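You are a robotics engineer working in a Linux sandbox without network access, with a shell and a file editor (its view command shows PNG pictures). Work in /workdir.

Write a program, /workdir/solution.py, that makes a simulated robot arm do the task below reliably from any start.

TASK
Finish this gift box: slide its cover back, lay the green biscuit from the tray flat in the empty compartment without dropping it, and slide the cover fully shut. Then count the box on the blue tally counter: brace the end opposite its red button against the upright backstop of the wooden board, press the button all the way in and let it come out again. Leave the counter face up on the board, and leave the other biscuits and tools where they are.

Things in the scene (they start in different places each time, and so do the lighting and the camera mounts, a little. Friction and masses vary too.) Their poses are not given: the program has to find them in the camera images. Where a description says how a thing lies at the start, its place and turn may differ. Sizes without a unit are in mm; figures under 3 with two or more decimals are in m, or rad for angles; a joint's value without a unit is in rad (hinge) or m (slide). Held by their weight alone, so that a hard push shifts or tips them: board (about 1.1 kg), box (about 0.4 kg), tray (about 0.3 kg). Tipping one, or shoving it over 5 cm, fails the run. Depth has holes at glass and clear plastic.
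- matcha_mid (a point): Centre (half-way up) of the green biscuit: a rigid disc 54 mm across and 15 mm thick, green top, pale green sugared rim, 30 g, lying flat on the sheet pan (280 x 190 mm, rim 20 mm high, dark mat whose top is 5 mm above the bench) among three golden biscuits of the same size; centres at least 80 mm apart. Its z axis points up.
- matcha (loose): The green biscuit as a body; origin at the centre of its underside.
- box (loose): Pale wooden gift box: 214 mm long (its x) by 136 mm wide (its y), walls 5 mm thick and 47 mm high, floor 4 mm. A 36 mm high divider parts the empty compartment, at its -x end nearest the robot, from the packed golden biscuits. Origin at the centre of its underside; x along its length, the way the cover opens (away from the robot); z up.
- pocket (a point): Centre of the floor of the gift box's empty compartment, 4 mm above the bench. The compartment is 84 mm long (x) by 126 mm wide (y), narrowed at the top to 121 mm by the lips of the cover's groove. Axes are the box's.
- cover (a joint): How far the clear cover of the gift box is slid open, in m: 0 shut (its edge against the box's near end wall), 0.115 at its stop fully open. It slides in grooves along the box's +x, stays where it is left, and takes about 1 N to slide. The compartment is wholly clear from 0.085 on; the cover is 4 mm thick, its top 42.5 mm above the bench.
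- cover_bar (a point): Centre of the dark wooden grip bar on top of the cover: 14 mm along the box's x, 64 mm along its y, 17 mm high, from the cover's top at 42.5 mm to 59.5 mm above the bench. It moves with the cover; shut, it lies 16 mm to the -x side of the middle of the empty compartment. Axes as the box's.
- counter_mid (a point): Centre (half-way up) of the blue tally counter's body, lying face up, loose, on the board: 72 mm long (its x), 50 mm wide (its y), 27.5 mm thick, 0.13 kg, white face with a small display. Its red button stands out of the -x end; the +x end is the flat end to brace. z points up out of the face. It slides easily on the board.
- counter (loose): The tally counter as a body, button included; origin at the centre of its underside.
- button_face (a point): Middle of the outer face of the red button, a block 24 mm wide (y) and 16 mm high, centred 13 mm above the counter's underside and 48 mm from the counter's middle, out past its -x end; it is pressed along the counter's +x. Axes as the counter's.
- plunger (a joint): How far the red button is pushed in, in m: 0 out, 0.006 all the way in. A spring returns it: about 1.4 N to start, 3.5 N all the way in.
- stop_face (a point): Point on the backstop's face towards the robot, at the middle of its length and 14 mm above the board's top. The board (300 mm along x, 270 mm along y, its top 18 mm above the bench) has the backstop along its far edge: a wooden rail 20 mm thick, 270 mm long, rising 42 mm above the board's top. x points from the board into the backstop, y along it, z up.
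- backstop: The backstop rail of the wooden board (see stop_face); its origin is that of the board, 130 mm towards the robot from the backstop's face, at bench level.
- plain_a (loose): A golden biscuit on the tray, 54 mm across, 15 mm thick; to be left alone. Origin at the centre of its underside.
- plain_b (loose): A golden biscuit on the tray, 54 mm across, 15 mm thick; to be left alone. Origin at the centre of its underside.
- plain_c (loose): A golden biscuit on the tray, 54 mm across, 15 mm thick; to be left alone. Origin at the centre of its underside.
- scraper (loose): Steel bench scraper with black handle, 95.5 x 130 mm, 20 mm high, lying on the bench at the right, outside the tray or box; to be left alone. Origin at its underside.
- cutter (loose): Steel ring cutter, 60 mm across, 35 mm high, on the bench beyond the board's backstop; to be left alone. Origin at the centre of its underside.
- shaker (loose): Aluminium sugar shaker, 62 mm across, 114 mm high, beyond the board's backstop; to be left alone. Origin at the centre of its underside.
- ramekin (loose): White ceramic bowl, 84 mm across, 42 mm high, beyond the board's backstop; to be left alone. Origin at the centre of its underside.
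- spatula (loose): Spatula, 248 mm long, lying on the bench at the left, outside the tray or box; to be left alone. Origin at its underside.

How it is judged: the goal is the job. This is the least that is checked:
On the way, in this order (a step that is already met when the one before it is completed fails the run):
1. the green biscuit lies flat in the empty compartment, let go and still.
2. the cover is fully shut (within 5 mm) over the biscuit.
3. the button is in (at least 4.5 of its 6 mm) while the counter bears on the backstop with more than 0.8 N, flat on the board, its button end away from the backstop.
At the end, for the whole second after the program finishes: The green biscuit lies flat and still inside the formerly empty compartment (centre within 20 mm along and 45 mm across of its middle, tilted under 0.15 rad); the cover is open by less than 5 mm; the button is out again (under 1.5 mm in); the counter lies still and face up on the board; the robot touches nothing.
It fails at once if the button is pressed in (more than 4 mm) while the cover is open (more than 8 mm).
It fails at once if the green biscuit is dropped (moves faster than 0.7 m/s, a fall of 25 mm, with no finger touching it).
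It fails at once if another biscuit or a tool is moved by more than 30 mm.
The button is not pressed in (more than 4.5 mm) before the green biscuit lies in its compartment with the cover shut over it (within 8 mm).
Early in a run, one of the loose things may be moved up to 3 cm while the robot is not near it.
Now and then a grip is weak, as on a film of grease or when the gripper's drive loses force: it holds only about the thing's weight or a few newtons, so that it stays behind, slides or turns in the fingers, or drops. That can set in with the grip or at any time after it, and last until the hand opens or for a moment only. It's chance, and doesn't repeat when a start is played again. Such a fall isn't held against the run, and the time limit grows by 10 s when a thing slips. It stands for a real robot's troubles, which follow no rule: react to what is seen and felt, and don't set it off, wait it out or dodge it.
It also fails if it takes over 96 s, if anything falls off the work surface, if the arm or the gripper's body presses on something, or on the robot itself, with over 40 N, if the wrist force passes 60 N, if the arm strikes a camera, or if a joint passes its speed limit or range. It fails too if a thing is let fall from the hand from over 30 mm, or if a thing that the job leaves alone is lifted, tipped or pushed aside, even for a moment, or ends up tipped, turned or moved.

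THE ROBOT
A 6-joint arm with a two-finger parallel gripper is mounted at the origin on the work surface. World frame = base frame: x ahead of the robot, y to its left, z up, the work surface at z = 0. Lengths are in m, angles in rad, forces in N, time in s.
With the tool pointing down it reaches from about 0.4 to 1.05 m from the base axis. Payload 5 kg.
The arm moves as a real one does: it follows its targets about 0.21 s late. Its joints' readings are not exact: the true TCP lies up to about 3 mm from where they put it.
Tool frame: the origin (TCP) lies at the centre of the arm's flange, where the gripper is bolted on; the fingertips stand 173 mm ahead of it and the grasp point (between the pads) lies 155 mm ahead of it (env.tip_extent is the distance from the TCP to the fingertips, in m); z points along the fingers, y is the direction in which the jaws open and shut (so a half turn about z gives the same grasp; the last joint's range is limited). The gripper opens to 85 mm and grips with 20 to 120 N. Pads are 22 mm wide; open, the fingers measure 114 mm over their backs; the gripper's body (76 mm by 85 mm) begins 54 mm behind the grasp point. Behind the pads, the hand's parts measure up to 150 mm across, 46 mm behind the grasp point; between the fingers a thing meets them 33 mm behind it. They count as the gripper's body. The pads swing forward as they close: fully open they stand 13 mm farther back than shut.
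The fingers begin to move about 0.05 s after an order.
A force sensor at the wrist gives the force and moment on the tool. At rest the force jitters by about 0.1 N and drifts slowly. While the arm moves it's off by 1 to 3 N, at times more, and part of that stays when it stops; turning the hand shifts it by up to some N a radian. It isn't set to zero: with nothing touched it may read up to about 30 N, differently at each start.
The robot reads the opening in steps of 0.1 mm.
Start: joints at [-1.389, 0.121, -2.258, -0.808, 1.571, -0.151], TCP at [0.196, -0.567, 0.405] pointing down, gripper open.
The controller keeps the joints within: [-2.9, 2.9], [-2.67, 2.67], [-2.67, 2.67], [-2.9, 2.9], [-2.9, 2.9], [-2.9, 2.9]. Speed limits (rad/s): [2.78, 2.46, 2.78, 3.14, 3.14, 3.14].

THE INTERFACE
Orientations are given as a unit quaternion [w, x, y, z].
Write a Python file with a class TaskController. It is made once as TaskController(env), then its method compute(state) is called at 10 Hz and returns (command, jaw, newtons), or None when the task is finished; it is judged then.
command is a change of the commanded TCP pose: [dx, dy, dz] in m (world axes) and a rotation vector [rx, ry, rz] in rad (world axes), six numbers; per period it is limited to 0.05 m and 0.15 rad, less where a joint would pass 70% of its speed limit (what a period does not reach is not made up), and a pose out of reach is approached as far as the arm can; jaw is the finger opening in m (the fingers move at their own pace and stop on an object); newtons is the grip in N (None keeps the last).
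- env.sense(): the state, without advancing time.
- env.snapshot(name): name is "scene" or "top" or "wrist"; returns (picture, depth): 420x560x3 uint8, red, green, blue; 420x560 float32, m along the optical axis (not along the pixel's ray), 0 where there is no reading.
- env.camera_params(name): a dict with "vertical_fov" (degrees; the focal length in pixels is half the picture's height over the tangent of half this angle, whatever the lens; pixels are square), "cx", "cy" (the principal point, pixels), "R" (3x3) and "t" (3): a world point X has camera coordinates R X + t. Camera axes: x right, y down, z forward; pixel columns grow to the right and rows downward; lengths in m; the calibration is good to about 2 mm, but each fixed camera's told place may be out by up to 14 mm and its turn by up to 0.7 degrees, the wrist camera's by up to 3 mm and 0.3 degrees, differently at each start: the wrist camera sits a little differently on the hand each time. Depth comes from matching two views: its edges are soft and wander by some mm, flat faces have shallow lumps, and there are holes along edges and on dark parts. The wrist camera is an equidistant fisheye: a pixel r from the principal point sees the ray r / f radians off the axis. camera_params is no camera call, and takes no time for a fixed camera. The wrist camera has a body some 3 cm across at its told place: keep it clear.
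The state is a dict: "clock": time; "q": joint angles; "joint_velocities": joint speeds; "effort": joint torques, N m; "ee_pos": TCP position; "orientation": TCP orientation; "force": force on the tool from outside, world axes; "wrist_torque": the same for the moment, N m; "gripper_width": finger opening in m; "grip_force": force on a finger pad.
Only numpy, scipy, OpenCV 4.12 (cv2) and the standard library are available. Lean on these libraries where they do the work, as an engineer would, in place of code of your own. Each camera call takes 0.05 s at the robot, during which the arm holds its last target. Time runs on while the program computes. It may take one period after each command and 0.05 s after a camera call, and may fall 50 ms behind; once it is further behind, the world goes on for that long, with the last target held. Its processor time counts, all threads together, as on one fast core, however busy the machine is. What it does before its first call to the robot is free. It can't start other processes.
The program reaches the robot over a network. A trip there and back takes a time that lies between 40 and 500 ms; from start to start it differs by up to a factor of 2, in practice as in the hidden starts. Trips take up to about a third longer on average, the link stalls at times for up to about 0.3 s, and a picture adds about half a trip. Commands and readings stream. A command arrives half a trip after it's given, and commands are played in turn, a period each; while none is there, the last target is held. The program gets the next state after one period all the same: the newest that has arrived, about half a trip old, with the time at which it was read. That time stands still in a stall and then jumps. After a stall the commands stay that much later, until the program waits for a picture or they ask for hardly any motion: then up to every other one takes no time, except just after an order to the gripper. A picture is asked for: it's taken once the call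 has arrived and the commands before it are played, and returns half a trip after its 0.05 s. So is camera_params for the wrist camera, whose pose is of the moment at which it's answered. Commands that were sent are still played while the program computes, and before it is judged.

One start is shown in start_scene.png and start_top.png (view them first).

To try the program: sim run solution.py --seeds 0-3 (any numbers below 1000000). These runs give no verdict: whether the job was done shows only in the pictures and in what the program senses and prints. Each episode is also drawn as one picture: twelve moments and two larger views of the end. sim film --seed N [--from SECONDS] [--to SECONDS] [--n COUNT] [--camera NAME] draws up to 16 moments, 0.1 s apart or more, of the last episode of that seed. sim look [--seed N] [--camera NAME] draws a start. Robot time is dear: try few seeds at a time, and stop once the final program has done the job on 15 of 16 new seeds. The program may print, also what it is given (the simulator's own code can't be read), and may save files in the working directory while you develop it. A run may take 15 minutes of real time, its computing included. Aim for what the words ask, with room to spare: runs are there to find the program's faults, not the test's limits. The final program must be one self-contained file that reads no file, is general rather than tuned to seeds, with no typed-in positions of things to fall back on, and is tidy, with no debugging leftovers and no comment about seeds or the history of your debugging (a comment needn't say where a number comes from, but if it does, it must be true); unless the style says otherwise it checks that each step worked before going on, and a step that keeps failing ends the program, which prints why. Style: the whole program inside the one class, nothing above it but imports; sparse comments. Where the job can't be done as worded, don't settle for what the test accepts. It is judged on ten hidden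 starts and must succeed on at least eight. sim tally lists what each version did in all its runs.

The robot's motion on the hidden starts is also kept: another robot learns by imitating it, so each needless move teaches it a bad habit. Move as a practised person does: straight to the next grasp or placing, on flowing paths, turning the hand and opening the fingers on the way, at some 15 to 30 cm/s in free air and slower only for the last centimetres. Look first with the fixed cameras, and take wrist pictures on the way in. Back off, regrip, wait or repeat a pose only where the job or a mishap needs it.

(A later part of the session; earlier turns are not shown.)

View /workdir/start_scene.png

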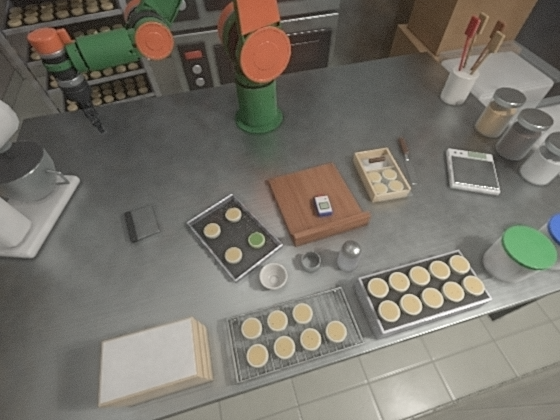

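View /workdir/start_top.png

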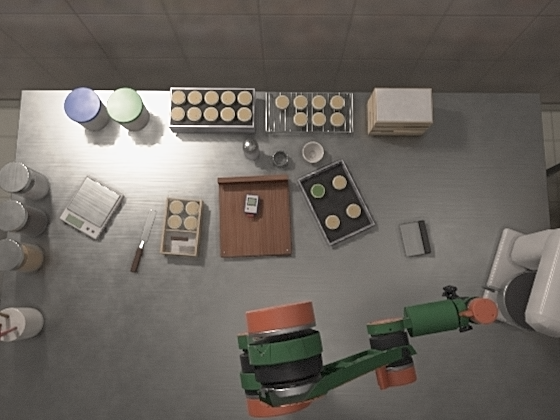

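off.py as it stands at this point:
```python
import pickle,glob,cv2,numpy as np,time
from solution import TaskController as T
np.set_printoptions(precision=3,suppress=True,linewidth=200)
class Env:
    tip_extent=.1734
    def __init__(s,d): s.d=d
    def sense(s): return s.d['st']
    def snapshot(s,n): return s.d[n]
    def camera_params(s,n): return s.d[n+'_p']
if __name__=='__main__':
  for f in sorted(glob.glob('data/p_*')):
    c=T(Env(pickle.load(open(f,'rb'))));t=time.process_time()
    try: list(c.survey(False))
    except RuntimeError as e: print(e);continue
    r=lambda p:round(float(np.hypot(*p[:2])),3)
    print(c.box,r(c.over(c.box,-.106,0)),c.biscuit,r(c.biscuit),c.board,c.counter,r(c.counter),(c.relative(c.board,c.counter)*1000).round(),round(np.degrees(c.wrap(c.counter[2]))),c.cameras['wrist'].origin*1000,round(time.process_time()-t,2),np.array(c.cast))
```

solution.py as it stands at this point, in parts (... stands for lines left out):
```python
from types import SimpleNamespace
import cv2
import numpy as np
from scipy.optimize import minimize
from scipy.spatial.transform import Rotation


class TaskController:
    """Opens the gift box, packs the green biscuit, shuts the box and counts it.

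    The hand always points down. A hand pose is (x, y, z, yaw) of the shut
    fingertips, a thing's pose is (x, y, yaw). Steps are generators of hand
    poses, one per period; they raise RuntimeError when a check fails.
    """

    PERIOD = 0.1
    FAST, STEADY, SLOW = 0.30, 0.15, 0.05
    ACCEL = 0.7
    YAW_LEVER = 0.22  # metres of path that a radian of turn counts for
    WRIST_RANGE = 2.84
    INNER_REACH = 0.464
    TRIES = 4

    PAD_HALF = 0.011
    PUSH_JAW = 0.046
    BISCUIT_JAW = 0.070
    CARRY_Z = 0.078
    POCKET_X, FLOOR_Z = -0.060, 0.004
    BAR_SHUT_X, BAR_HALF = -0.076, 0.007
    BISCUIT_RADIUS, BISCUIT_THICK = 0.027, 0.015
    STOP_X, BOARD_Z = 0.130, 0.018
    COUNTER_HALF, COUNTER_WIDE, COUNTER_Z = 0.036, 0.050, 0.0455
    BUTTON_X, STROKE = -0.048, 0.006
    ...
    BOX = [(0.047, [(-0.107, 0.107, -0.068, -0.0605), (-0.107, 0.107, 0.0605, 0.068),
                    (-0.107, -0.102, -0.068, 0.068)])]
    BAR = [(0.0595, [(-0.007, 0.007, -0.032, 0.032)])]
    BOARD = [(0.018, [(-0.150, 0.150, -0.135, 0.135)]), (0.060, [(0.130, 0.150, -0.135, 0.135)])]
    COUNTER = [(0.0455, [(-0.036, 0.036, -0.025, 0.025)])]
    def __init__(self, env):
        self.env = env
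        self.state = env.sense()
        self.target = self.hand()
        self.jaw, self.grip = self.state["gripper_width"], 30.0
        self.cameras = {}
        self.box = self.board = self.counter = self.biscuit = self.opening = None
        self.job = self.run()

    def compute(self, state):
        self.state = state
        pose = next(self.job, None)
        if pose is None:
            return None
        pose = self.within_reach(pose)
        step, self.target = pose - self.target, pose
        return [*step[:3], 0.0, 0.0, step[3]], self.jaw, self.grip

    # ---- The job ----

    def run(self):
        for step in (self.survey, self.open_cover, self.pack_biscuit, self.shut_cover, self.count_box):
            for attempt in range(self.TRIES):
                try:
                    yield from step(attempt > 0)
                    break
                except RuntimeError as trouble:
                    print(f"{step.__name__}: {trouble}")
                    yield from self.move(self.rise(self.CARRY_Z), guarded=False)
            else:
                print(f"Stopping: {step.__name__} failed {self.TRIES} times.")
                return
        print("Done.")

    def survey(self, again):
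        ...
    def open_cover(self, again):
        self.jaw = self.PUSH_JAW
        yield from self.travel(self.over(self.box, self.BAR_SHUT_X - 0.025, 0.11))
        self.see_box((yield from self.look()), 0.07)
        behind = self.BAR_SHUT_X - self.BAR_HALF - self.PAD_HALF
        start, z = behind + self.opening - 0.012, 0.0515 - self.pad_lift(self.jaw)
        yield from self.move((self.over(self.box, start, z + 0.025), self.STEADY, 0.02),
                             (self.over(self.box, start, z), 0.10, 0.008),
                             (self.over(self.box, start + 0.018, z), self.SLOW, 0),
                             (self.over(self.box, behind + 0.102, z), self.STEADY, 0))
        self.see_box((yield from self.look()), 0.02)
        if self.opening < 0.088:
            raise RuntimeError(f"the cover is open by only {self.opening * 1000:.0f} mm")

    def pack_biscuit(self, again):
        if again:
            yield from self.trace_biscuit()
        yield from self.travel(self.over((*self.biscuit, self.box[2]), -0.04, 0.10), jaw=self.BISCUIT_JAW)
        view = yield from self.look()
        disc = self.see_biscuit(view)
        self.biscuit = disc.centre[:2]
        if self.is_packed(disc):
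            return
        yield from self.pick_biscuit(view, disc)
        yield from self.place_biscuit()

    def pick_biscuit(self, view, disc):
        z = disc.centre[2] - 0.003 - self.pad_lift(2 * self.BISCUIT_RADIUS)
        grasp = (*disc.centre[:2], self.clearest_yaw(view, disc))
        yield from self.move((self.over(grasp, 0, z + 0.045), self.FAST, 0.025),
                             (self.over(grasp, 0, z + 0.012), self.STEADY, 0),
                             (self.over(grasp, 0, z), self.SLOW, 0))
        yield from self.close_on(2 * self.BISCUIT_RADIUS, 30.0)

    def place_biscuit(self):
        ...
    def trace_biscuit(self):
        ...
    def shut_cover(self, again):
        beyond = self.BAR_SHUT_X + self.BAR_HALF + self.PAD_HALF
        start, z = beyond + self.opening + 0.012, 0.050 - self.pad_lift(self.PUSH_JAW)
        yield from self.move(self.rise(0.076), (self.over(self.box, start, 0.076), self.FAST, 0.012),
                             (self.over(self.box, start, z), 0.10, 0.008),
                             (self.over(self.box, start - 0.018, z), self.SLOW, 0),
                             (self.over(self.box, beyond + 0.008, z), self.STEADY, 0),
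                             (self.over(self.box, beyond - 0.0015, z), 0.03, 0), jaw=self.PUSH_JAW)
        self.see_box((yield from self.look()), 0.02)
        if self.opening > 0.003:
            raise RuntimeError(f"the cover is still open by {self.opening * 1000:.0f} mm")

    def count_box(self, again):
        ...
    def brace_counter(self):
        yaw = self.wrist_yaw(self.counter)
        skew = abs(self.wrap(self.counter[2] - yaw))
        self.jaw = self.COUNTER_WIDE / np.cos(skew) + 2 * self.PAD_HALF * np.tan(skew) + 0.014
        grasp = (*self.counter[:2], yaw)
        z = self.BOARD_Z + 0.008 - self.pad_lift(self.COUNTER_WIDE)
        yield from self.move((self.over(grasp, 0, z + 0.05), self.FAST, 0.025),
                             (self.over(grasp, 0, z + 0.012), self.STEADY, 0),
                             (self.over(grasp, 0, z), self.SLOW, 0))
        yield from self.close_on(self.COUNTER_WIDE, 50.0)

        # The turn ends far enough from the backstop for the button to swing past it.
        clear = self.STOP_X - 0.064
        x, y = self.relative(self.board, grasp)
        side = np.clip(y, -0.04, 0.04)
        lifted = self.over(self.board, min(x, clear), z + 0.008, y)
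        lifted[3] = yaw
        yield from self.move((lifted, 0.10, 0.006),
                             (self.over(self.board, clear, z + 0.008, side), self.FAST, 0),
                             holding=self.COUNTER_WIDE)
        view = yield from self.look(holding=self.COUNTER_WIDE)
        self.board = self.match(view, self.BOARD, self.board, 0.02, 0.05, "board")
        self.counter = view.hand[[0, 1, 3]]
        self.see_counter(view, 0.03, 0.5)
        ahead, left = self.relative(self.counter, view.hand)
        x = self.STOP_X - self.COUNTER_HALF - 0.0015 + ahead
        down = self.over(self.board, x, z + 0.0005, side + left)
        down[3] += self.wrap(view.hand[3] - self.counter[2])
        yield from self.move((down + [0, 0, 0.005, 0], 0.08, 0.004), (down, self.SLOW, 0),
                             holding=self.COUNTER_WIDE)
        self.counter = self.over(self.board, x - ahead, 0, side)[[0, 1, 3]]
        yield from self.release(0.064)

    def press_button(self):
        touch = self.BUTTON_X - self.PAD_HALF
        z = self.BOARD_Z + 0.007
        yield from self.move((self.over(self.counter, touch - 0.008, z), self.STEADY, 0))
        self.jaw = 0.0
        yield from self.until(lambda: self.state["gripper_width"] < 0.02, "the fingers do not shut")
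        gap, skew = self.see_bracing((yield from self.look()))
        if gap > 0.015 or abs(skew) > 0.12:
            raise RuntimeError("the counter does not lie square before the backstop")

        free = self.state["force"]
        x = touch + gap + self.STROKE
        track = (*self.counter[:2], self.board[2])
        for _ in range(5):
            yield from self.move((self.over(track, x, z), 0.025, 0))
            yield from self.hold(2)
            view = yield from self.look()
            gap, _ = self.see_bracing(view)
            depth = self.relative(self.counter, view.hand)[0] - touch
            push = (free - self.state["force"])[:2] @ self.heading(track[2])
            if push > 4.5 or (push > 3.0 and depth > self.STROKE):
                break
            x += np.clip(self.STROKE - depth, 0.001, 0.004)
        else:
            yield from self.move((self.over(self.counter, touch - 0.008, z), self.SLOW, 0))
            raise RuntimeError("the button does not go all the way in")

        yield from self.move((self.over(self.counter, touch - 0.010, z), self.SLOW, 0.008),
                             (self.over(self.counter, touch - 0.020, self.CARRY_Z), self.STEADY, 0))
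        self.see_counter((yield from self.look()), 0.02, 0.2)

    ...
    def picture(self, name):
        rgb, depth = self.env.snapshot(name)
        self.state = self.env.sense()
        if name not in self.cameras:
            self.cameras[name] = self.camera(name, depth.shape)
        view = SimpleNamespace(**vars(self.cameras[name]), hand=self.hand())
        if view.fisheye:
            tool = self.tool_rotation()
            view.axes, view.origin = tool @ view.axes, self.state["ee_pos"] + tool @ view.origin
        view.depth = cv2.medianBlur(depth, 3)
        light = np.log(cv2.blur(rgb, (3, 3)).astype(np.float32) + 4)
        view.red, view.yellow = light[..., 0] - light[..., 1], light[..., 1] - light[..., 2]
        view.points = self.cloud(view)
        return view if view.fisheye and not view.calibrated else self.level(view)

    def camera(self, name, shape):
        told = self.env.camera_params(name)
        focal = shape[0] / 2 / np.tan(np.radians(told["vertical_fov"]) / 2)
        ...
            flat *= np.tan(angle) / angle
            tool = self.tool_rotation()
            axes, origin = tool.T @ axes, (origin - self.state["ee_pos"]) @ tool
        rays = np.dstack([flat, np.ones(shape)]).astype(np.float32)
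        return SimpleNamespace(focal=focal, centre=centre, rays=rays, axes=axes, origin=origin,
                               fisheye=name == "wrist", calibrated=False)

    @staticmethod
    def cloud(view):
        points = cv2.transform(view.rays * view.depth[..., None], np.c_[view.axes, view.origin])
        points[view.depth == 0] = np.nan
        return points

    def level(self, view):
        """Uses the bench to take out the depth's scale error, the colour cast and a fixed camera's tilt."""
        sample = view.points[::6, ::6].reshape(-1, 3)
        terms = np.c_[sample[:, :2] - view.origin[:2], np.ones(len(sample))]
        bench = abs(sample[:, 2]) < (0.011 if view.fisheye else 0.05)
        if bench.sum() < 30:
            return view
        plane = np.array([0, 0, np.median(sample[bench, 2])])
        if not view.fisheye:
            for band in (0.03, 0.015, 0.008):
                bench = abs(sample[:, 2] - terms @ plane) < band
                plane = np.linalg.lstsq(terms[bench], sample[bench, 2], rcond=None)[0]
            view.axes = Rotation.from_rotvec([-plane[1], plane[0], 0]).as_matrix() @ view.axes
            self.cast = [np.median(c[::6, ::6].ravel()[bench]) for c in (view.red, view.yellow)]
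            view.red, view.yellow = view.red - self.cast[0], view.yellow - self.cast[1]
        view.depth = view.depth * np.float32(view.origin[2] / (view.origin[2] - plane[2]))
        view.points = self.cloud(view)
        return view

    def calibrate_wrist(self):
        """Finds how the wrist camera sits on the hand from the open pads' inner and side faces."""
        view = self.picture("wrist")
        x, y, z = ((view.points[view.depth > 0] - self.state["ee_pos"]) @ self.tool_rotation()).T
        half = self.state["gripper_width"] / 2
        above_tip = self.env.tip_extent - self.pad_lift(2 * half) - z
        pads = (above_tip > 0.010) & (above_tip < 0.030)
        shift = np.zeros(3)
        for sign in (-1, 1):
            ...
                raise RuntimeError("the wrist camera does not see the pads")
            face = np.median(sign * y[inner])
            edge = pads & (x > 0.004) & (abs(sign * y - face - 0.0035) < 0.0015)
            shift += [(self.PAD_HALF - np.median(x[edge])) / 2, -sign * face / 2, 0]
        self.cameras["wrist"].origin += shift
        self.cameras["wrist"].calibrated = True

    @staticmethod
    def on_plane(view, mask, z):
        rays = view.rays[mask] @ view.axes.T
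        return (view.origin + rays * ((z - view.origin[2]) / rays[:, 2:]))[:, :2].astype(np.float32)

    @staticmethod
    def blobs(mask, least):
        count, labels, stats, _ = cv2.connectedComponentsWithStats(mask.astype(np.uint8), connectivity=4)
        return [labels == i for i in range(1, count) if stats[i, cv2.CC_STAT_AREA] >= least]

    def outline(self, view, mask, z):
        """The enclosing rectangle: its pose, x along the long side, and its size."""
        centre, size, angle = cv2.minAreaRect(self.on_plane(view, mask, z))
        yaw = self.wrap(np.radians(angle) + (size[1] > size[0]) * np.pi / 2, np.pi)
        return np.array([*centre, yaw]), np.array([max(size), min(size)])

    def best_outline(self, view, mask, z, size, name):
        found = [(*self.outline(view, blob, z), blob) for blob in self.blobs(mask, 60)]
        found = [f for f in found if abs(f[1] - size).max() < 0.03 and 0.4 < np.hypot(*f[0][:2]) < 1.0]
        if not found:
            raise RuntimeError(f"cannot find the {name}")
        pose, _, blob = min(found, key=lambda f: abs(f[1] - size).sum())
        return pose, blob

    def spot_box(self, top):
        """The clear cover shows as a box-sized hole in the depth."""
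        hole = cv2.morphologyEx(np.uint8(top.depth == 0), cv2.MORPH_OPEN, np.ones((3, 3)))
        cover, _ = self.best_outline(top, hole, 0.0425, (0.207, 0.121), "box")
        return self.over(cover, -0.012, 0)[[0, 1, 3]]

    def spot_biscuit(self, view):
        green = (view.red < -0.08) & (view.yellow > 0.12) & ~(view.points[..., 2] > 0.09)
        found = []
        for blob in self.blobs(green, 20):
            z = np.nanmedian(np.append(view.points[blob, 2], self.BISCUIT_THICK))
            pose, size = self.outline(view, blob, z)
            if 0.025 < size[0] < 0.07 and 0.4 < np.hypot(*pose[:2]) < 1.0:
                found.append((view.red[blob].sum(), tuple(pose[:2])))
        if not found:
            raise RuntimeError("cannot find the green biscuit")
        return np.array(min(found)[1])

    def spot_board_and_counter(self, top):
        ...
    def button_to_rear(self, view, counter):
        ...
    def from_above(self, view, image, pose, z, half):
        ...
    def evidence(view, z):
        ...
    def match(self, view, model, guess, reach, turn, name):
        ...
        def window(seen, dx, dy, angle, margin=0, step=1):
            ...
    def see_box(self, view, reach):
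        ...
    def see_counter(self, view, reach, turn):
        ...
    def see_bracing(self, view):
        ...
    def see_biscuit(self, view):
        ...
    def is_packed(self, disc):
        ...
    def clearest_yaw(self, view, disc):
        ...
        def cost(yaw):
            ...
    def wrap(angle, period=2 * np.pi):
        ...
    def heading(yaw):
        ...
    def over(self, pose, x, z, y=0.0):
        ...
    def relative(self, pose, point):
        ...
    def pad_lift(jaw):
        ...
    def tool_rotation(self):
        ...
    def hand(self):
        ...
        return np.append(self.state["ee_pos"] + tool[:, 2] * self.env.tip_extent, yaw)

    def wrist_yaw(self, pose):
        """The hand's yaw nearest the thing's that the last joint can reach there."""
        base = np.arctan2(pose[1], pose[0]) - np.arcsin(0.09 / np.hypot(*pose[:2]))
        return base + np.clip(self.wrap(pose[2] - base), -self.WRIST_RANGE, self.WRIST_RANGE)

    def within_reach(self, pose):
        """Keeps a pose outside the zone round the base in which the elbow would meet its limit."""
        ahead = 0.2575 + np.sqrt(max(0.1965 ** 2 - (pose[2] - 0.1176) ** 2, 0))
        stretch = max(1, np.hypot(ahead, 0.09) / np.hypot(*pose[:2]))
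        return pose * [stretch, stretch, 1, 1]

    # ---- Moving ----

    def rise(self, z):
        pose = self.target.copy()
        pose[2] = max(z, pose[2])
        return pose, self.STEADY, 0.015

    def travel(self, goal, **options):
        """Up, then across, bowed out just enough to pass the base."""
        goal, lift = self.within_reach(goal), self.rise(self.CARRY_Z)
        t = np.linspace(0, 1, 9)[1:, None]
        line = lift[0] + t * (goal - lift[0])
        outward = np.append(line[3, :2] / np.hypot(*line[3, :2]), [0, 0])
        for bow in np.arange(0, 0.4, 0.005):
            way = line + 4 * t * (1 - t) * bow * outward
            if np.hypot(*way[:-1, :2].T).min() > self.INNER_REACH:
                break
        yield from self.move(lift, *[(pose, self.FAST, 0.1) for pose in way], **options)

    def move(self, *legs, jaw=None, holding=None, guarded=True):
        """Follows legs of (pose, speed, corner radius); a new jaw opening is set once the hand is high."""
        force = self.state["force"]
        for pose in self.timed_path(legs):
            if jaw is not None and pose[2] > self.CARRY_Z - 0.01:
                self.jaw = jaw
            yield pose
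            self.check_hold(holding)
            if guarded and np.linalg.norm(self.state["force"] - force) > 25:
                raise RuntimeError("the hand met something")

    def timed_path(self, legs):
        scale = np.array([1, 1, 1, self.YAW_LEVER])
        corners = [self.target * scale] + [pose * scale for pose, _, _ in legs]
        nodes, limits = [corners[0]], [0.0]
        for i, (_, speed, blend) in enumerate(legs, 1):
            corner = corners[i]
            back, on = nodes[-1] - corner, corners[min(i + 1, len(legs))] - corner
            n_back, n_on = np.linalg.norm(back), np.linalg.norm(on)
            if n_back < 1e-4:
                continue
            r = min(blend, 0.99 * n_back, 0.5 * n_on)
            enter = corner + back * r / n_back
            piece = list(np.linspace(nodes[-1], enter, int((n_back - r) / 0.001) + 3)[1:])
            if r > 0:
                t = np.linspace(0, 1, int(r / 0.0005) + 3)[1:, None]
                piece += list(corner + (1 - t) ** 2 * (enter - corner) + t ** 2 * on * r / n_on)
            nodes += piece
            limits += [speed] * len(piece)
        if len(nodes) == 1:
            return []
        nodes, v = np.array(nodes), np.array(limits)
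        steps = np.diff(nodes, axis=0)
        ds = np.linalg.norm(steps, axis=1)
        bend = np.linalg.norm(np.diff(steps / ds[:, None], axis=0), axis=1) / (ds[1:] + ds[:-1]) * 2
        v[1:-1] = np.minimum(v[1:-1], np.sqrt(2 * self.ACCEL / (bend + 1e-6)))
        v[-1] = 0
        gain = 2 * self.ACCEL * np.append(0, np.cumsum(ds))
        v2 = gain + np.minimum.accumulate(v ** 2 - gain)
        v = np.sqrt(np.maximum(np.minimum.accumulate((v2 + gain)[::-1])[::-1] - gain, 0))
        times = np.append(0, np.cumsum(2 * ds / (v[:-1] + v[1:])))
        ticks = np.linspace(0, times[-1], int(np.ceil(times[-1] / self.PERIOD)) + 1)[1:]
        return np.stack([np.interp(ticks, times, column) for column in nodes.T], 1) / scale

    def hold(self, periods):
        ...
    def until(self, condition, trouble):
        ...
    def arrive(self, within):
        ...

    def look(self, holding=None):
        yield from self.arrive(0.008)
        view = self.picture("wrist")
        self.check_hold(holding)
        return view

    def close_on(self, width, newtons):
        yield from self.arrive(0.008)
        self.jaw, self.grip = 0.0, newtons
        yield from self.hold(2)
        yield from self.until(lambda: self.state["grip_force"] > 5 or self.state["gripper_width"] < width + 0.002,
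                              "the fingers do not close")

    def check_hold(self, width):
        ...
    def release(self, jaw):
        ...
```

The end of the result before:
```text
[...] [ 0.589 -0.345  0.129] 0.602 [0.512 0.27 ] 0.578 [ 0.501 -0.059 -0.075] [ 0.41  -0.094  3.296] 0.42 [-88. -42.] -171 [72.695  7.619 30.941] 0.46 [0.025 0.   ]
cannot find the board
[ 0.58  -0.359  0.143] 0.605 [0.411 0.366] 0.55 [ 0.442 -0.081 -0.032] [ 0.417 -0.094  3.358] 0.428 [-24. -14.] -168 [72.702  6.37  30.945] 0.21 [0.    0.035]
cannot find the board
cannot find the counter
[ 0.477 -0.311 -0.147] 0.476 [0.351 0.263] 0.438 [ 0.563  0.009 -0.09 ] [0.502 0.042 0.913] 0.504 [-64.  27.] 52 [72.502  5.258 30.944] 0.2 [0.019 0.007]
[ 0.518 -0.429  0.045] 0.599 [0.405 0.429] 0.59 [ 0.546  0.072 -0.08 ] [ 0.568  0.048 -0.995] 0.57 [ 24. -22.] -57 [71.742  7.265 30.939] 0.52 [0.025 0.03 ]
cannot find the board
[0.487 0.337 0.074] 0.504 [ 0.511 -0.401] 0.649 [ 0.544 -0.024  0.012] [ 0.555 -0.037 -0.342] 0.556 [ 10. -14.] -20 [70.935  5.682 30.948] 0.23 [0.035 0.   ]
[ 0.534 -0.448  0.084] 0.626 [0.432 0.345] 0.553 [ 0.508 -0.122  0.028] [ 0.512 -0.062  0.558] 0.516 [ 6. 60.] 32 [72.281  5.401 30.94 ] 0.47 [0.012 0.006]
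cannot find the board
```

```bash
cd /workdir; cat > v9.py <<'E'
from off import *
t=[]
for f in sorted(glob.glob('data/p_*')):
    c=T(Env(pickle.load(open(f,'rb'))));top=c.picture('top')
    im=cv2.applyColorMap(np.clip((top.red+.3)/1.1*255,0,255).astype('u1'),cv2.COLORMAP_TURBO)
    brown = (top.red > 0.2) & ~(top.points[..., 2] > 0.09)
    b=max(c.blobs(brown[:300],60),key=np.sum);b=np.pad(b,((0,120),(0,0)))
    print(c.outline(top,b,.025),np.median(top.red[b]),np.median(top.yellow[b]))
    im[brown^(cv2.erode(brown.astype('u1'),np.ones((3,3)))>0)]=0
    t.append(im[150:290,190:350])
cv2.imwrite('a.png',cv2.resize(np.vstack([np.hstack(t[i:i+6]) for i in range(0,24,6)]),None,fx=2,fy=2,interpolation=0))
E
python3 v9.py
```

View /workdir/a.png

```text
(array([0.575, 0.094, 0.09 ]), array([0.304, 0.263])) 0.27725077 0.18505907
(array([ 0.667, -0.061, -1.557]), array([0.256, 0.032])) 0.22779226 0.21491337
(array([ 0.572, -0.011, -0.075]), array([0.302, 0.266])) 0.24786186 0.20880365
(array([ 0.586, -0.062, -0.099]), array([0.306, 0.263])) 0.27126932 0.20656109
(array([ 0.463,  0.048, -0.102]), array([0.282, 0.257])) 0.2134633 0.21068478
(array([ 0.541,  0.082, -0.048]), array([0.272, 0.251])) 0.20976591 0.21835184
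(array([ 0.496, -0.041,  0.063]), array([0.297, 0.258])) 0.23826218 0.19844532
(array([0.553, 0.086, 0.006]), array([0.284, 0.248])) 0.21189356 0.21554947
(array([0.485, 0.097, 0.051]), array([0.295, 0.26 ])) 0.2444992 0.1851492
(array([ 0.532, -0.046, -0.056]), array([0.29 , 0.258])) 0.22598743 0.1485281
(array([ 0.574, -0.001, -0.089]), array([0.299, 0.26 ])) 0.26027155 0.21317482
(array([ 0.573, -0.026, -0.063]), array([0.302, 0.262])) 0.27837944 0.17563629
(array([ 0.535, -0.007, -0.052]), array([0.297, 0.259])) 0.24177837 0.13417053
(array([ 0.501, -0.059, -0.075]), array([0.301, 0.259])) 0.26031923 0.20173979
(array([ 1.193,  0.024, -1.561]), array([2.268, 0.026])) 0.25197268 0.25578284
(array([ 0.442, -0.081, -0.032]), array([0.302, 0.267])) 0.2902298 0.17351389
(array([ 0.474, -0.008,  1.465]), array([0.246, 0.242])) 0.20920134 0.14634466
(array([ 0.563, -0.076, -0.02 ]), array([0.28 , 0.248])) 0.20950079 0.17557335
(array([ 0.563,  0.009, -0.09 ]), array([0.294, 0.26 ])) 0.24701118 0.19597244
(array([ 0.546,  0.072, -0.08 ]), array([0.294, 0.259])) 0.2341137 0.16444111
(array([0.523, 0.096, 1.534]), array([0.251, 0.235])) 0.21008444 0.1507883
(array([ 0.544, -0.024,  0.012]), array([0.292, 0.258])) 0.2401371 0.1865859
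(array([ 0.508, -0.122,  0.028]), array([0.3  , 0.262])) 0.2670436 0.18068624
(array([0.514, 0.038, 1.531]), array([0.255, 0.198])) 0.2137413 0.20957327
```

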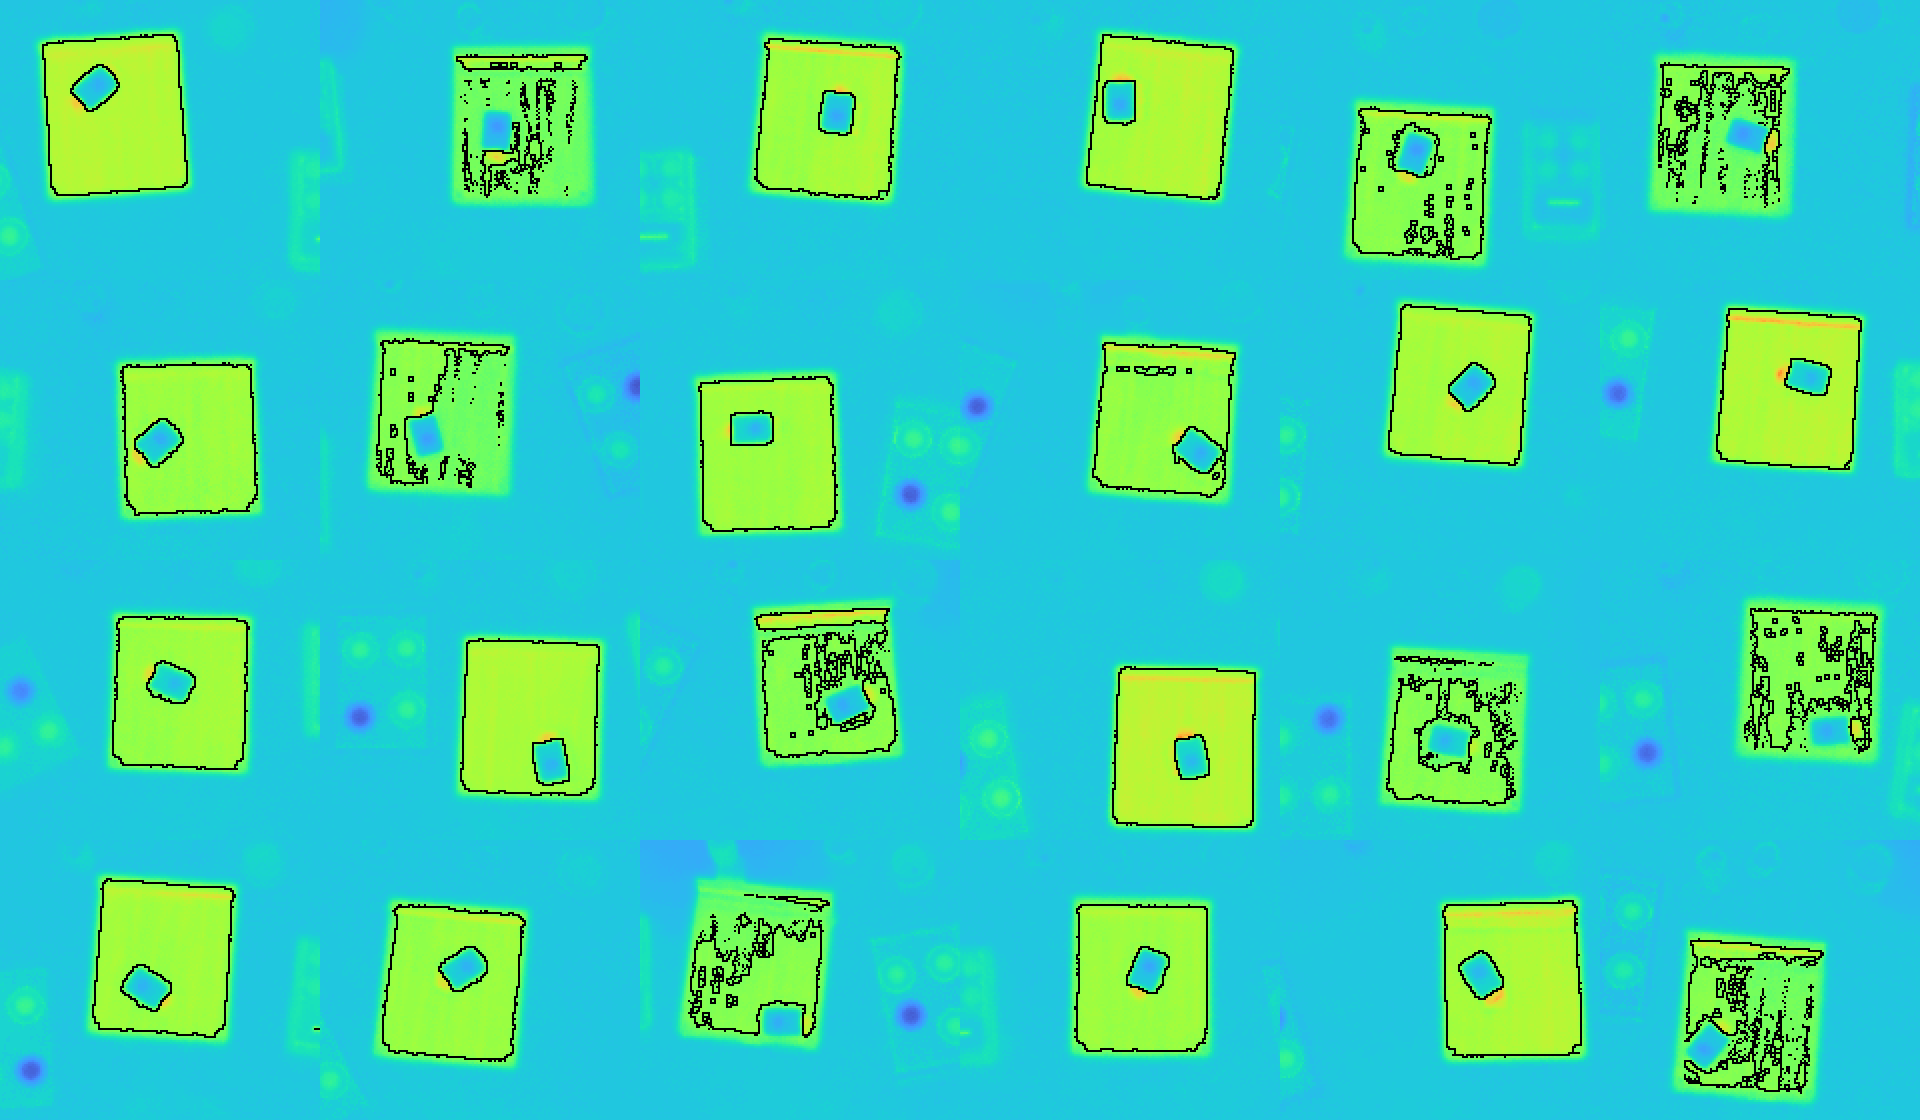

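```bash
cd /workdir; cat > ed.py <<'E'
s=open('solution.py').read()
def rep(a,b):
    global s
    assert s.count(a)==1,(s.count(a),a)
    s=s.replace(a,b)
def between(a,b,new):
    global s
    i=s.index(a);j=s.index(b,i)
    s=s[:i]+new+s[j:]
E
cat > e1.py <<'E'
exec(open('ed.py').read())
rep('''    The hand always points down. A hand pose is (x, y, z, yaw) of the shut
    fingertips, a thing's pose is (x, y, yaw). Steps are generators of hand
    poses, one per period; they raise RuntimeError when a check fails.
''','''    A hand pose is (x, y, z, yaw) of the shut fingertips; the hand points down and
    leans only where the elbow cannot fold far enough. A thing's pose is (x, y, yaw).
    Steps are generators of hand poses, one per period; a failed check raises RuntimeError.
''')
rep("INNER_REACH = 0.464","INNER_REACH = 0.466  # from here outwards the hand can point straight down")
between("        self.jaw, self.grip = self.state[","    # ---- The job",'''        self.attitude = self.upright(self.target[3])
        self.pitch = self.held_pitch = 0.0
        self.jaw, self.grip = self.state["gripper_width"], 25.0
        self.cameras = {}
        self.box = self.board = self.counter = self.biscuit = self.opening = None
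        self.job = self.run()

    def compute(self, state):
        self.state = state
        pose = next(self.job, None)
        if pose is None:
            return None
        self.pitch += np.clip(self.held_pitch - self.pitch, -0.015, 0.015)
        attitude = self.attitude_at(pose, self.pitch)
        shift = (pose - self.target)[:3] - (attitude - self.attitude)[:, 2] * self.env.tip_extent
        turn = Rotation.from_matrix(attitude @ self.attitude.T).as_rotvec()
        self.target, self.attitude = pose, attitude
        return [*shift, *turn], self.jaw, self.grip

''')
rep('''                    print(f"{step.__name__}: {trouble}")
''','''                    print(f"{step.__name__}: {trouble}")
                    self.held_pitch = 0.0
''')
rep('''        start, z = behind + self.opening - 0.012, 0.0515 - self.pad_lift(self.jaw)
        yield from self.move((self.over(self.box, start, z + 0.025), self.STEADY, 0.02),
                             (self.over(self.box, start, z), 0.10, 0.008),
                             (self.over(self.box, start + 0.018, z), self.SLOW, 0),
                             (self.over(self.box, behind + 0.102, z), self.STEADY, 0))
''','''        start = behind + self.opening - 0.012
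        yield from self.move((self.at_bar(start, 0.076), self.FAST, 0.02),
                             (self.at_bar(start, 0.051), 0.10, 0.008),
                             (self.at_bar(start + 0.018, 0.051), self.SLOW, 0.008),
                             (self.at_bar(behind + 0.102, 0.050), self.STEADY, 0))
''')
rep('''    def pack_biscuit(self''','''    def at_bar(self, x, z):
        """The pose at x along the box that puts the lowest corner of the pads at height z."""
        pose = self.over(self.box, x, z - self.pad_lift(self.PUSH_JAW))
        dip = abs(self.attitude_at(pose)[2, :2]) @ [self.PAD_HALF, self.PUSH_JAW / 2 + 0.004]
        return pose + [0, 0, dip, 0]

    def pack_biscuit(self''')
between("        start, z = beyond","        self.see_box(",'''        start = beyond + self.opening + 0.012
        yield from self.move(self.rise(0.074), (self.at_bar(start, 0.076), self.FAST, 0.012),
                             (self.at_bar(start, 0.050), 0.10, 0.008),
                             (self.at_bar(start - 0.018, 0.050), self.SLOW, 0.008),
                             (self.at_bar(beyond + 0.008, 0.050), self.STEADY, 0.004),
                             (self.at_bar(beyond - 0.0015, 0.050), 0.03, 0), jaw=self.PUSH_JAW)
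''')
rep("self.close_on(2 * self.BISCUIT_RADIUS, 30.0)","self.close_on(2 * self.BISCUIT_RADIUS)")
rep('''self.close_on(self.COUNTER_WIDE, 50.0)
''','''self.close_on(self.COUNTER_WIDE)
        self.held_pitch = np.arcsin(self.attitude[2, 0])
''')
rep('''        yield from self.release(0.064)
''','''        yield from self.release(0.064)
        self.held_pitch = 0.0
''')
rep("def close_on(self, width, newtons)","def close_on(self, width)")
rep("self.jaw, self.grip = 0.0, newtons","self.jaw = 0.0")
rep('''self.jaw, self.grip = self.state["gripper_width"], 25.0''','''self.jaw = self.state["gripper_width"]''')
rep("self.jaw, self.grip\n","self.jaw, self.GRIP\n")
rep("    TRIES = 4\n","    GRIP = 30.0\n    TRIES = 4\n")
between("        plane = np.array([0, 0, np.median","        view.depth = view.depth *",'''        if view.fisheye:
            bench &= sample[:, 2] < np.percentile(sample[bench, 2], 15) + 0.003
            plane = [0, 0, np.median(sample[bench, 2])]
        else:
            plane = [0, 0, np.median(sample[bench, 2])]
            for band in (0.03, 0.015, 0.008):
                bench = abs(sample[:, 2] - terms @ plane) < band
                plane = np.linalg.lstsq(terms[bench], sample[bench, 2], rcond=None)[0]
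            view.axes = Rotation.from_rotvec([plane[1] * -1, plane[0], 0]).as_matrix() @ view.axes
        for colour in (view.red, view.yellow):
            colour -= np.median(colour[::6, ::6].ravel()[bench])
''')
rep("plane[1] * -1","-plane[1]")
rep("(view.yellow > 0.12) & ~(view.points[..., 2] > 0.09)","(view.yellow > 0.12) & (view.points[..., 2] < 0.09)")
rep('''            z = np.nanmedian(np.append(view.points[blob, 2], self.BISCUIT_THICK))
            pose, size = self.outline(view, blob, z)
            if 0.025 < size[0] < 0.07 and''','''            pose, size = self.outline(view, blob, np.median(view.points[blob, 2]))
            if 0.02 < size[1] and size[0] < 0.07 and''')
rep("brown = (top.red > 0.2) & ~(top.points[..., 2] > 0.09)","brown = (top.red > 0.12) & ~(top.points[..., 2] > 0.09)")
between("    def within_reach(","    # ---- Moving",'''    @staticmethod
    def upright(yaw):
        c, s = np.cos(yaw), np.sin(yaw)
        return np.array([[c, s, 0], [s, -c, 0], [0, 0, -1]])

    def joints(self, pose, attitude):
        """The first four joint angles for a fingertip position and tool attitude."""
        tool = attitude[:, 2]
        x, y, z = pose[:3] - tool * (self.env.tip_extent + 0.0581)
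        base = np.arctan2(y, x) - np.arcsin(0.09 / np.hypot(x, y))
        link = np.arctan2(tool[:2] @ self.heading(base), tool[2]) % (2 * np.pi) - np.pi / 2
        out = self.heading(base) @ [x, y] - 0.2575 * np.sin(link)
        up = z - 0.3491 - 0.2575 * np.cos(link)
        fold = np.arccos(np.hypot(out, up) / 0.8289)
        shoulder = np.arctan2(out, up) - fold
        return np.array([base, shoulder, -2 * fold, link - shoulder - 2 * fold])

    def attitude_at(self, pose, pitch=0.0):
        """The tool's attitude: down, or leaning out just enough to keep the elbow off its limit."""
        plumb = self.upright(pose[3]) @ cv2.Rodrigues(np.array([0, pitch, 0.0]))[0]
        axis = np.array([-pose[1], pose[0], 0]) / np.hypot(*pose[:2])
        for lean in np.arange(0, 0.4, 0.002):
            attitude = cv2.Rodrigues(axis * lean)[0] @ plumb
            if self.joints(pose, attitude)[2] > -2.66:
                break
        return attitude

''')
rep('''        goal, lift = self.within_reach(goal), self.rise(self.CARRY_Z)
''','''        goal[:2] *= max(1, self.INNER_REACH / np.hypot(*goal[:2]))
        lift = self.rise(self.CARRY_Z)
''')
rep('''            if jaw is not None and pose[2] > self.CARRY_Z - 0.01:
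                self.jaw = jaw
            yield pose
''','''            if jaw is not None and pose[2] > self.CARRY_Z - 0.01:
                self.jaw = jaw
            yield from self.in_parts(pose)
''')
rep('''    def timed_path(''','''    def in_parts(self, pose):
        """Splits a step that the controller would cut short."""
        attitude = self.attitude_at(pose, self.pitch)
        swing = abs(self.joints(pose, attitude) - self.joints(self.target, self.attitude))
        turn = Rotation.from_matrix(attitude @ self.attitude.T).magnitude()
        parts = np.ceil(max(*(swing / [0.18, 0.16, 0.18, 0.20]), turn / 0.143, 1))
        return np.linspace(self.target, pose, int(parts) + 1)[1:]

    def timed_path(''')
open('solution.py','w').write(s)
E
python3 e1.py; sed -i 's/,np.array(c.cast))/)/' off.py; python3 off.py
cat > t1.py <<'E'
from off import *
from scipy.spatial.transform import Rotation as Ro
d=pickle.load(open(sorted(glob.glob('data/p_*'))[0],'rb'));c=T(Env(d))
log=pickle.load(open(sorted(glob.glob('data/e_*'))[2],'rb'))[0]
for s,*_ in log[::25]:
    c.state=s;print(c.joints(c.hand(),c.tool_rotation())-s['q'][:4])
for r in(.46,.44,.42,.40):
  print(r,[np.round(np.arccos(-c.attitude_at(np.array([r,0,z,0]))[2,2]),3) for z in(.006,.023,.05,.08,.12)])
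print(c.attitude_at(np.array([.42,0,.023,0])));A=c.attitude_at(np.array([.42,0,.023,0]));print(c.attitude_at(np.array([.6,0,.023,0]),np.arcsin(A[2,0])))
E
python3 t1.py
```

```text
[ 0.404 -0.32   0.014] 0.438 [0.438 0.421] 0.607 [0.576 0.095 0.094] [ 0.622  0.131 -0.825] 0.636 [49. 32.] -47 [72.224  8.025 30.945] 0.27
[0.546 0.368 0.135] 0.565 [ 0.483 -0.36 ] 0.602 [ 0.545 -0.063  0.004] [ 0.531 -0.014 -0.064] 0.531 [-14.  49.] -4 [70.853  5.791 30.945] 0.5
[0.408 0.317 0.037] 0.435 [ 0.397 -0.368] 0.542 [ 0.573 -0.011 -0.083] [ 0.578 -0.03   3.003] 0.578 [  6. -19.] 172 [73.478  5.375 30.943] 0.53
[ 0.447  0.443 -0.107] 0.568 [ 0.567 -0.411] 0.701 [ 0.587 -0.061 -0.105] [0.609 0.017 3.149] 0.609 [14. 80.] -180 [72.232  4.806 30.948] 0.48
[ 0.477 -0.229 -0.033] 0.434 [0.45 0.45] 0.637 [ 0.464  0.046 -0.093] [ 0.518  0.054 -0.358] 0.52 [53. 12.] -20 [70.46   5.747 30.945] 0.6
[0.454 0.408 0.095] 0.529 [ 0.555 -0.429] 0.701 [ 0.54   0.079 -0.039] [0.533 0.034 1.235] 0.534 [ -5. -46.] 71 [69.235  4.965 30.945] 0.55
[ 0.497  0.356 -0.028] 0.53 [ 0.442 -0.489] 0.659 [ 0.496 -0.039  0.053] [ 0.484  0.019 -0.835] 0.484 [-10.  58.] -48 [71.854  6.88  30.942] 0.37
[0.398 0.37  0.091] 0.464 [ 0.611 -0.288] 0.675 [ 0.552  0.088 -0.019] [0.501 0.114 3.416] 0.514 [-51.  25.] -164 [71.299  4.913 30.948] 0.35
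[0.455 0.437 0.061] 0.554 [ 0.41  -0.177] 0.446 [0.488 0.097 0.057] [ 0.529  0.125 -1.558] 0.544 [42. 26.] -89 [70.972  4.602 30.942] 0.46
[ 0.516 -0.372  0.034] 0.556 [0.544 0.312] 0.627 [ 0.531 -0.049 -0.056] [ 0.466 -0.113  4.071] 0.479 [-61. -68.] -127 [71.393  6.566 30.964] 0.36
[ 0.433 -0.375  0.088] 0.505 [0.392 0.435] 0.585 [ 0.575 -0.    -0.088] [ 0.565 -0.023 -0.781] 0.566 [ -7. -23.] -45 [73.398  5.066 30.945] 0.43
[ 0.509 -0.305 -0.012] 0.504 [0.561 0.304] 0.638 [ 0.573 -0.025 -0.073] [ 0.59  -0.062  4.471] 0.594 [ 20. -35.] -104 [69.998  5.926 30.944] 0.37
[ 0.558 -0.319 -0.025] 0.551 [0.542 0.303] 0.621 [ 0.535 -0.007 -0.051] [0.549 0.011 4.293] 0.549 [13. 19.] -114 [71.033  4.244 30.94 ] 0.37
[ 0.589 -0.345  0.129] 0.602 [0.511 0.27 ] 0.578 [ 0.501 -0.06  -0.067] [ 0.411 -0.095  3.306] 0.422 [-88. -41.] -171 [72.695  7.619 30.941] 0.45
[ 0.498 -0.408  0.011] 0.567 [0.523 0.452] 0.691 [0.578 0.002 0.072] [ 0.533 -0.037  2.036] 0.535 [-47. -35.] 117 [71.973  4.969 30.951] 0.51
[ 0.58  -0.359  0.143] 0.605 [0.411 0.366] 0.55 [ 0.442 -0.082 -0.043] [ 0.418 -0.094  3.373] 0.428 [-24. -13.] -167 [72.702  6.37  30.945] 0.45
[ 0.438 -0.372  0.118] 0.509 [0.523 0.236] 0.574 [ 0.496 -0.01  -0.095] [0.471 0.003 1.33 ] 0.471 [-26.  10.] 76 [70.608  8.475 30.949] 0.49
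[ 0.415 -0.322 -0.14 ] 0.436 [0.415 0.236] 0.477 [ 0.565 -0.074 -0.02 ] [ 0.462 -0.112  1.598] 0.476 [-102.  -40.] 92 [69.345  6.411 30.942] 0.54
[ 0.477 -0.311 -0.147] 0.476 [0.351 0.263] 0.438 [ 0.562  0.009 -0.085] [0.502 0.041 0.963] 0.504 [-63.  27.] 55 [72.502  5.258 30.944] 0.45
[ 0.518 -0.429  0.045] 0.599 [0.405 0.429] 0.59 [ 0.545  0.073 -0.078] [ 0.569  0.05  -0.965] 0.571 [ 26. -21.] -55 [71.742  7.265 30.939] 0.58
[0.527 0.377 0.032] 0.563 [ 0.452 -0.21 ] 0.499 [ 0.546  0.093 -0.096] [0.428 0.042 1.599] 0.431 [-112.  -62.] 92 [70.207  6.062 30.944] 0.53
[0.487 0.337 0.074] 0.504 [ 0.511 -0.401] 0.649 [ 0.547 -0.024  0.014] [ 0.555 -0.036 -0.353] 0.556 [  8. -12.] -20 [70.935  5.682 30.948] 0.53
[ 0.534 -0.448  0.084] 0.626 [0.432 0.345] 0.553 [ 0.509 -0.122  0.02 ] [ 0.511 -0.062  0.575] 0.515 [ 3. 60.] 33 [72.281  5.401 30.94 ] 0.53
[ 0.543 -0.386 -0.046] 0.579 [0.576 0.372] 0.686 [ 0.467  0.046 -0.079] [0.407 0.125 2.452] 0.426 [-66.  74.] 140 [71.691  5.596 30.948] 0.59
[ 0.001 -0.006  0.     0.006]
[ 0.001 -0.011  0.     0.011]
[ 0.001 -0.007  0.     0.007]
[ 0.001 -0.008  0.     0.008]
[ 0.    -0.005  0.     0.005]
[ 0.    -0.004  0.     0.004]
0.46 [np.float64(0.0), np.float64(0.0), np.float64(0.0), np.float64(0.004), np.float64(0.018)]
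0.44 [np.float64(0.0), np.float64(0.004), np.float64(0.076), np.float64(0.098), np.float64(0.094)]
0.42 [np.float64(0.098), np.float64(0.14), np.float64(0.168), np.float64(0.176), np.float64(0.162)]
0.4 [np.float64(0.21), np.float64(0.232), np.float64(0.246), np.float64(0.246), np.float64(0.224)]
[[ 0.99  0.   -0.14]
 [ 0.   -1.    0.  ]
 [-0.14  0.   -0.99]]
[[ 0.99  0.   -0.14]
 [ 0.   -1.    0.  ]
 [-0.14  0.   -0.99]]
```

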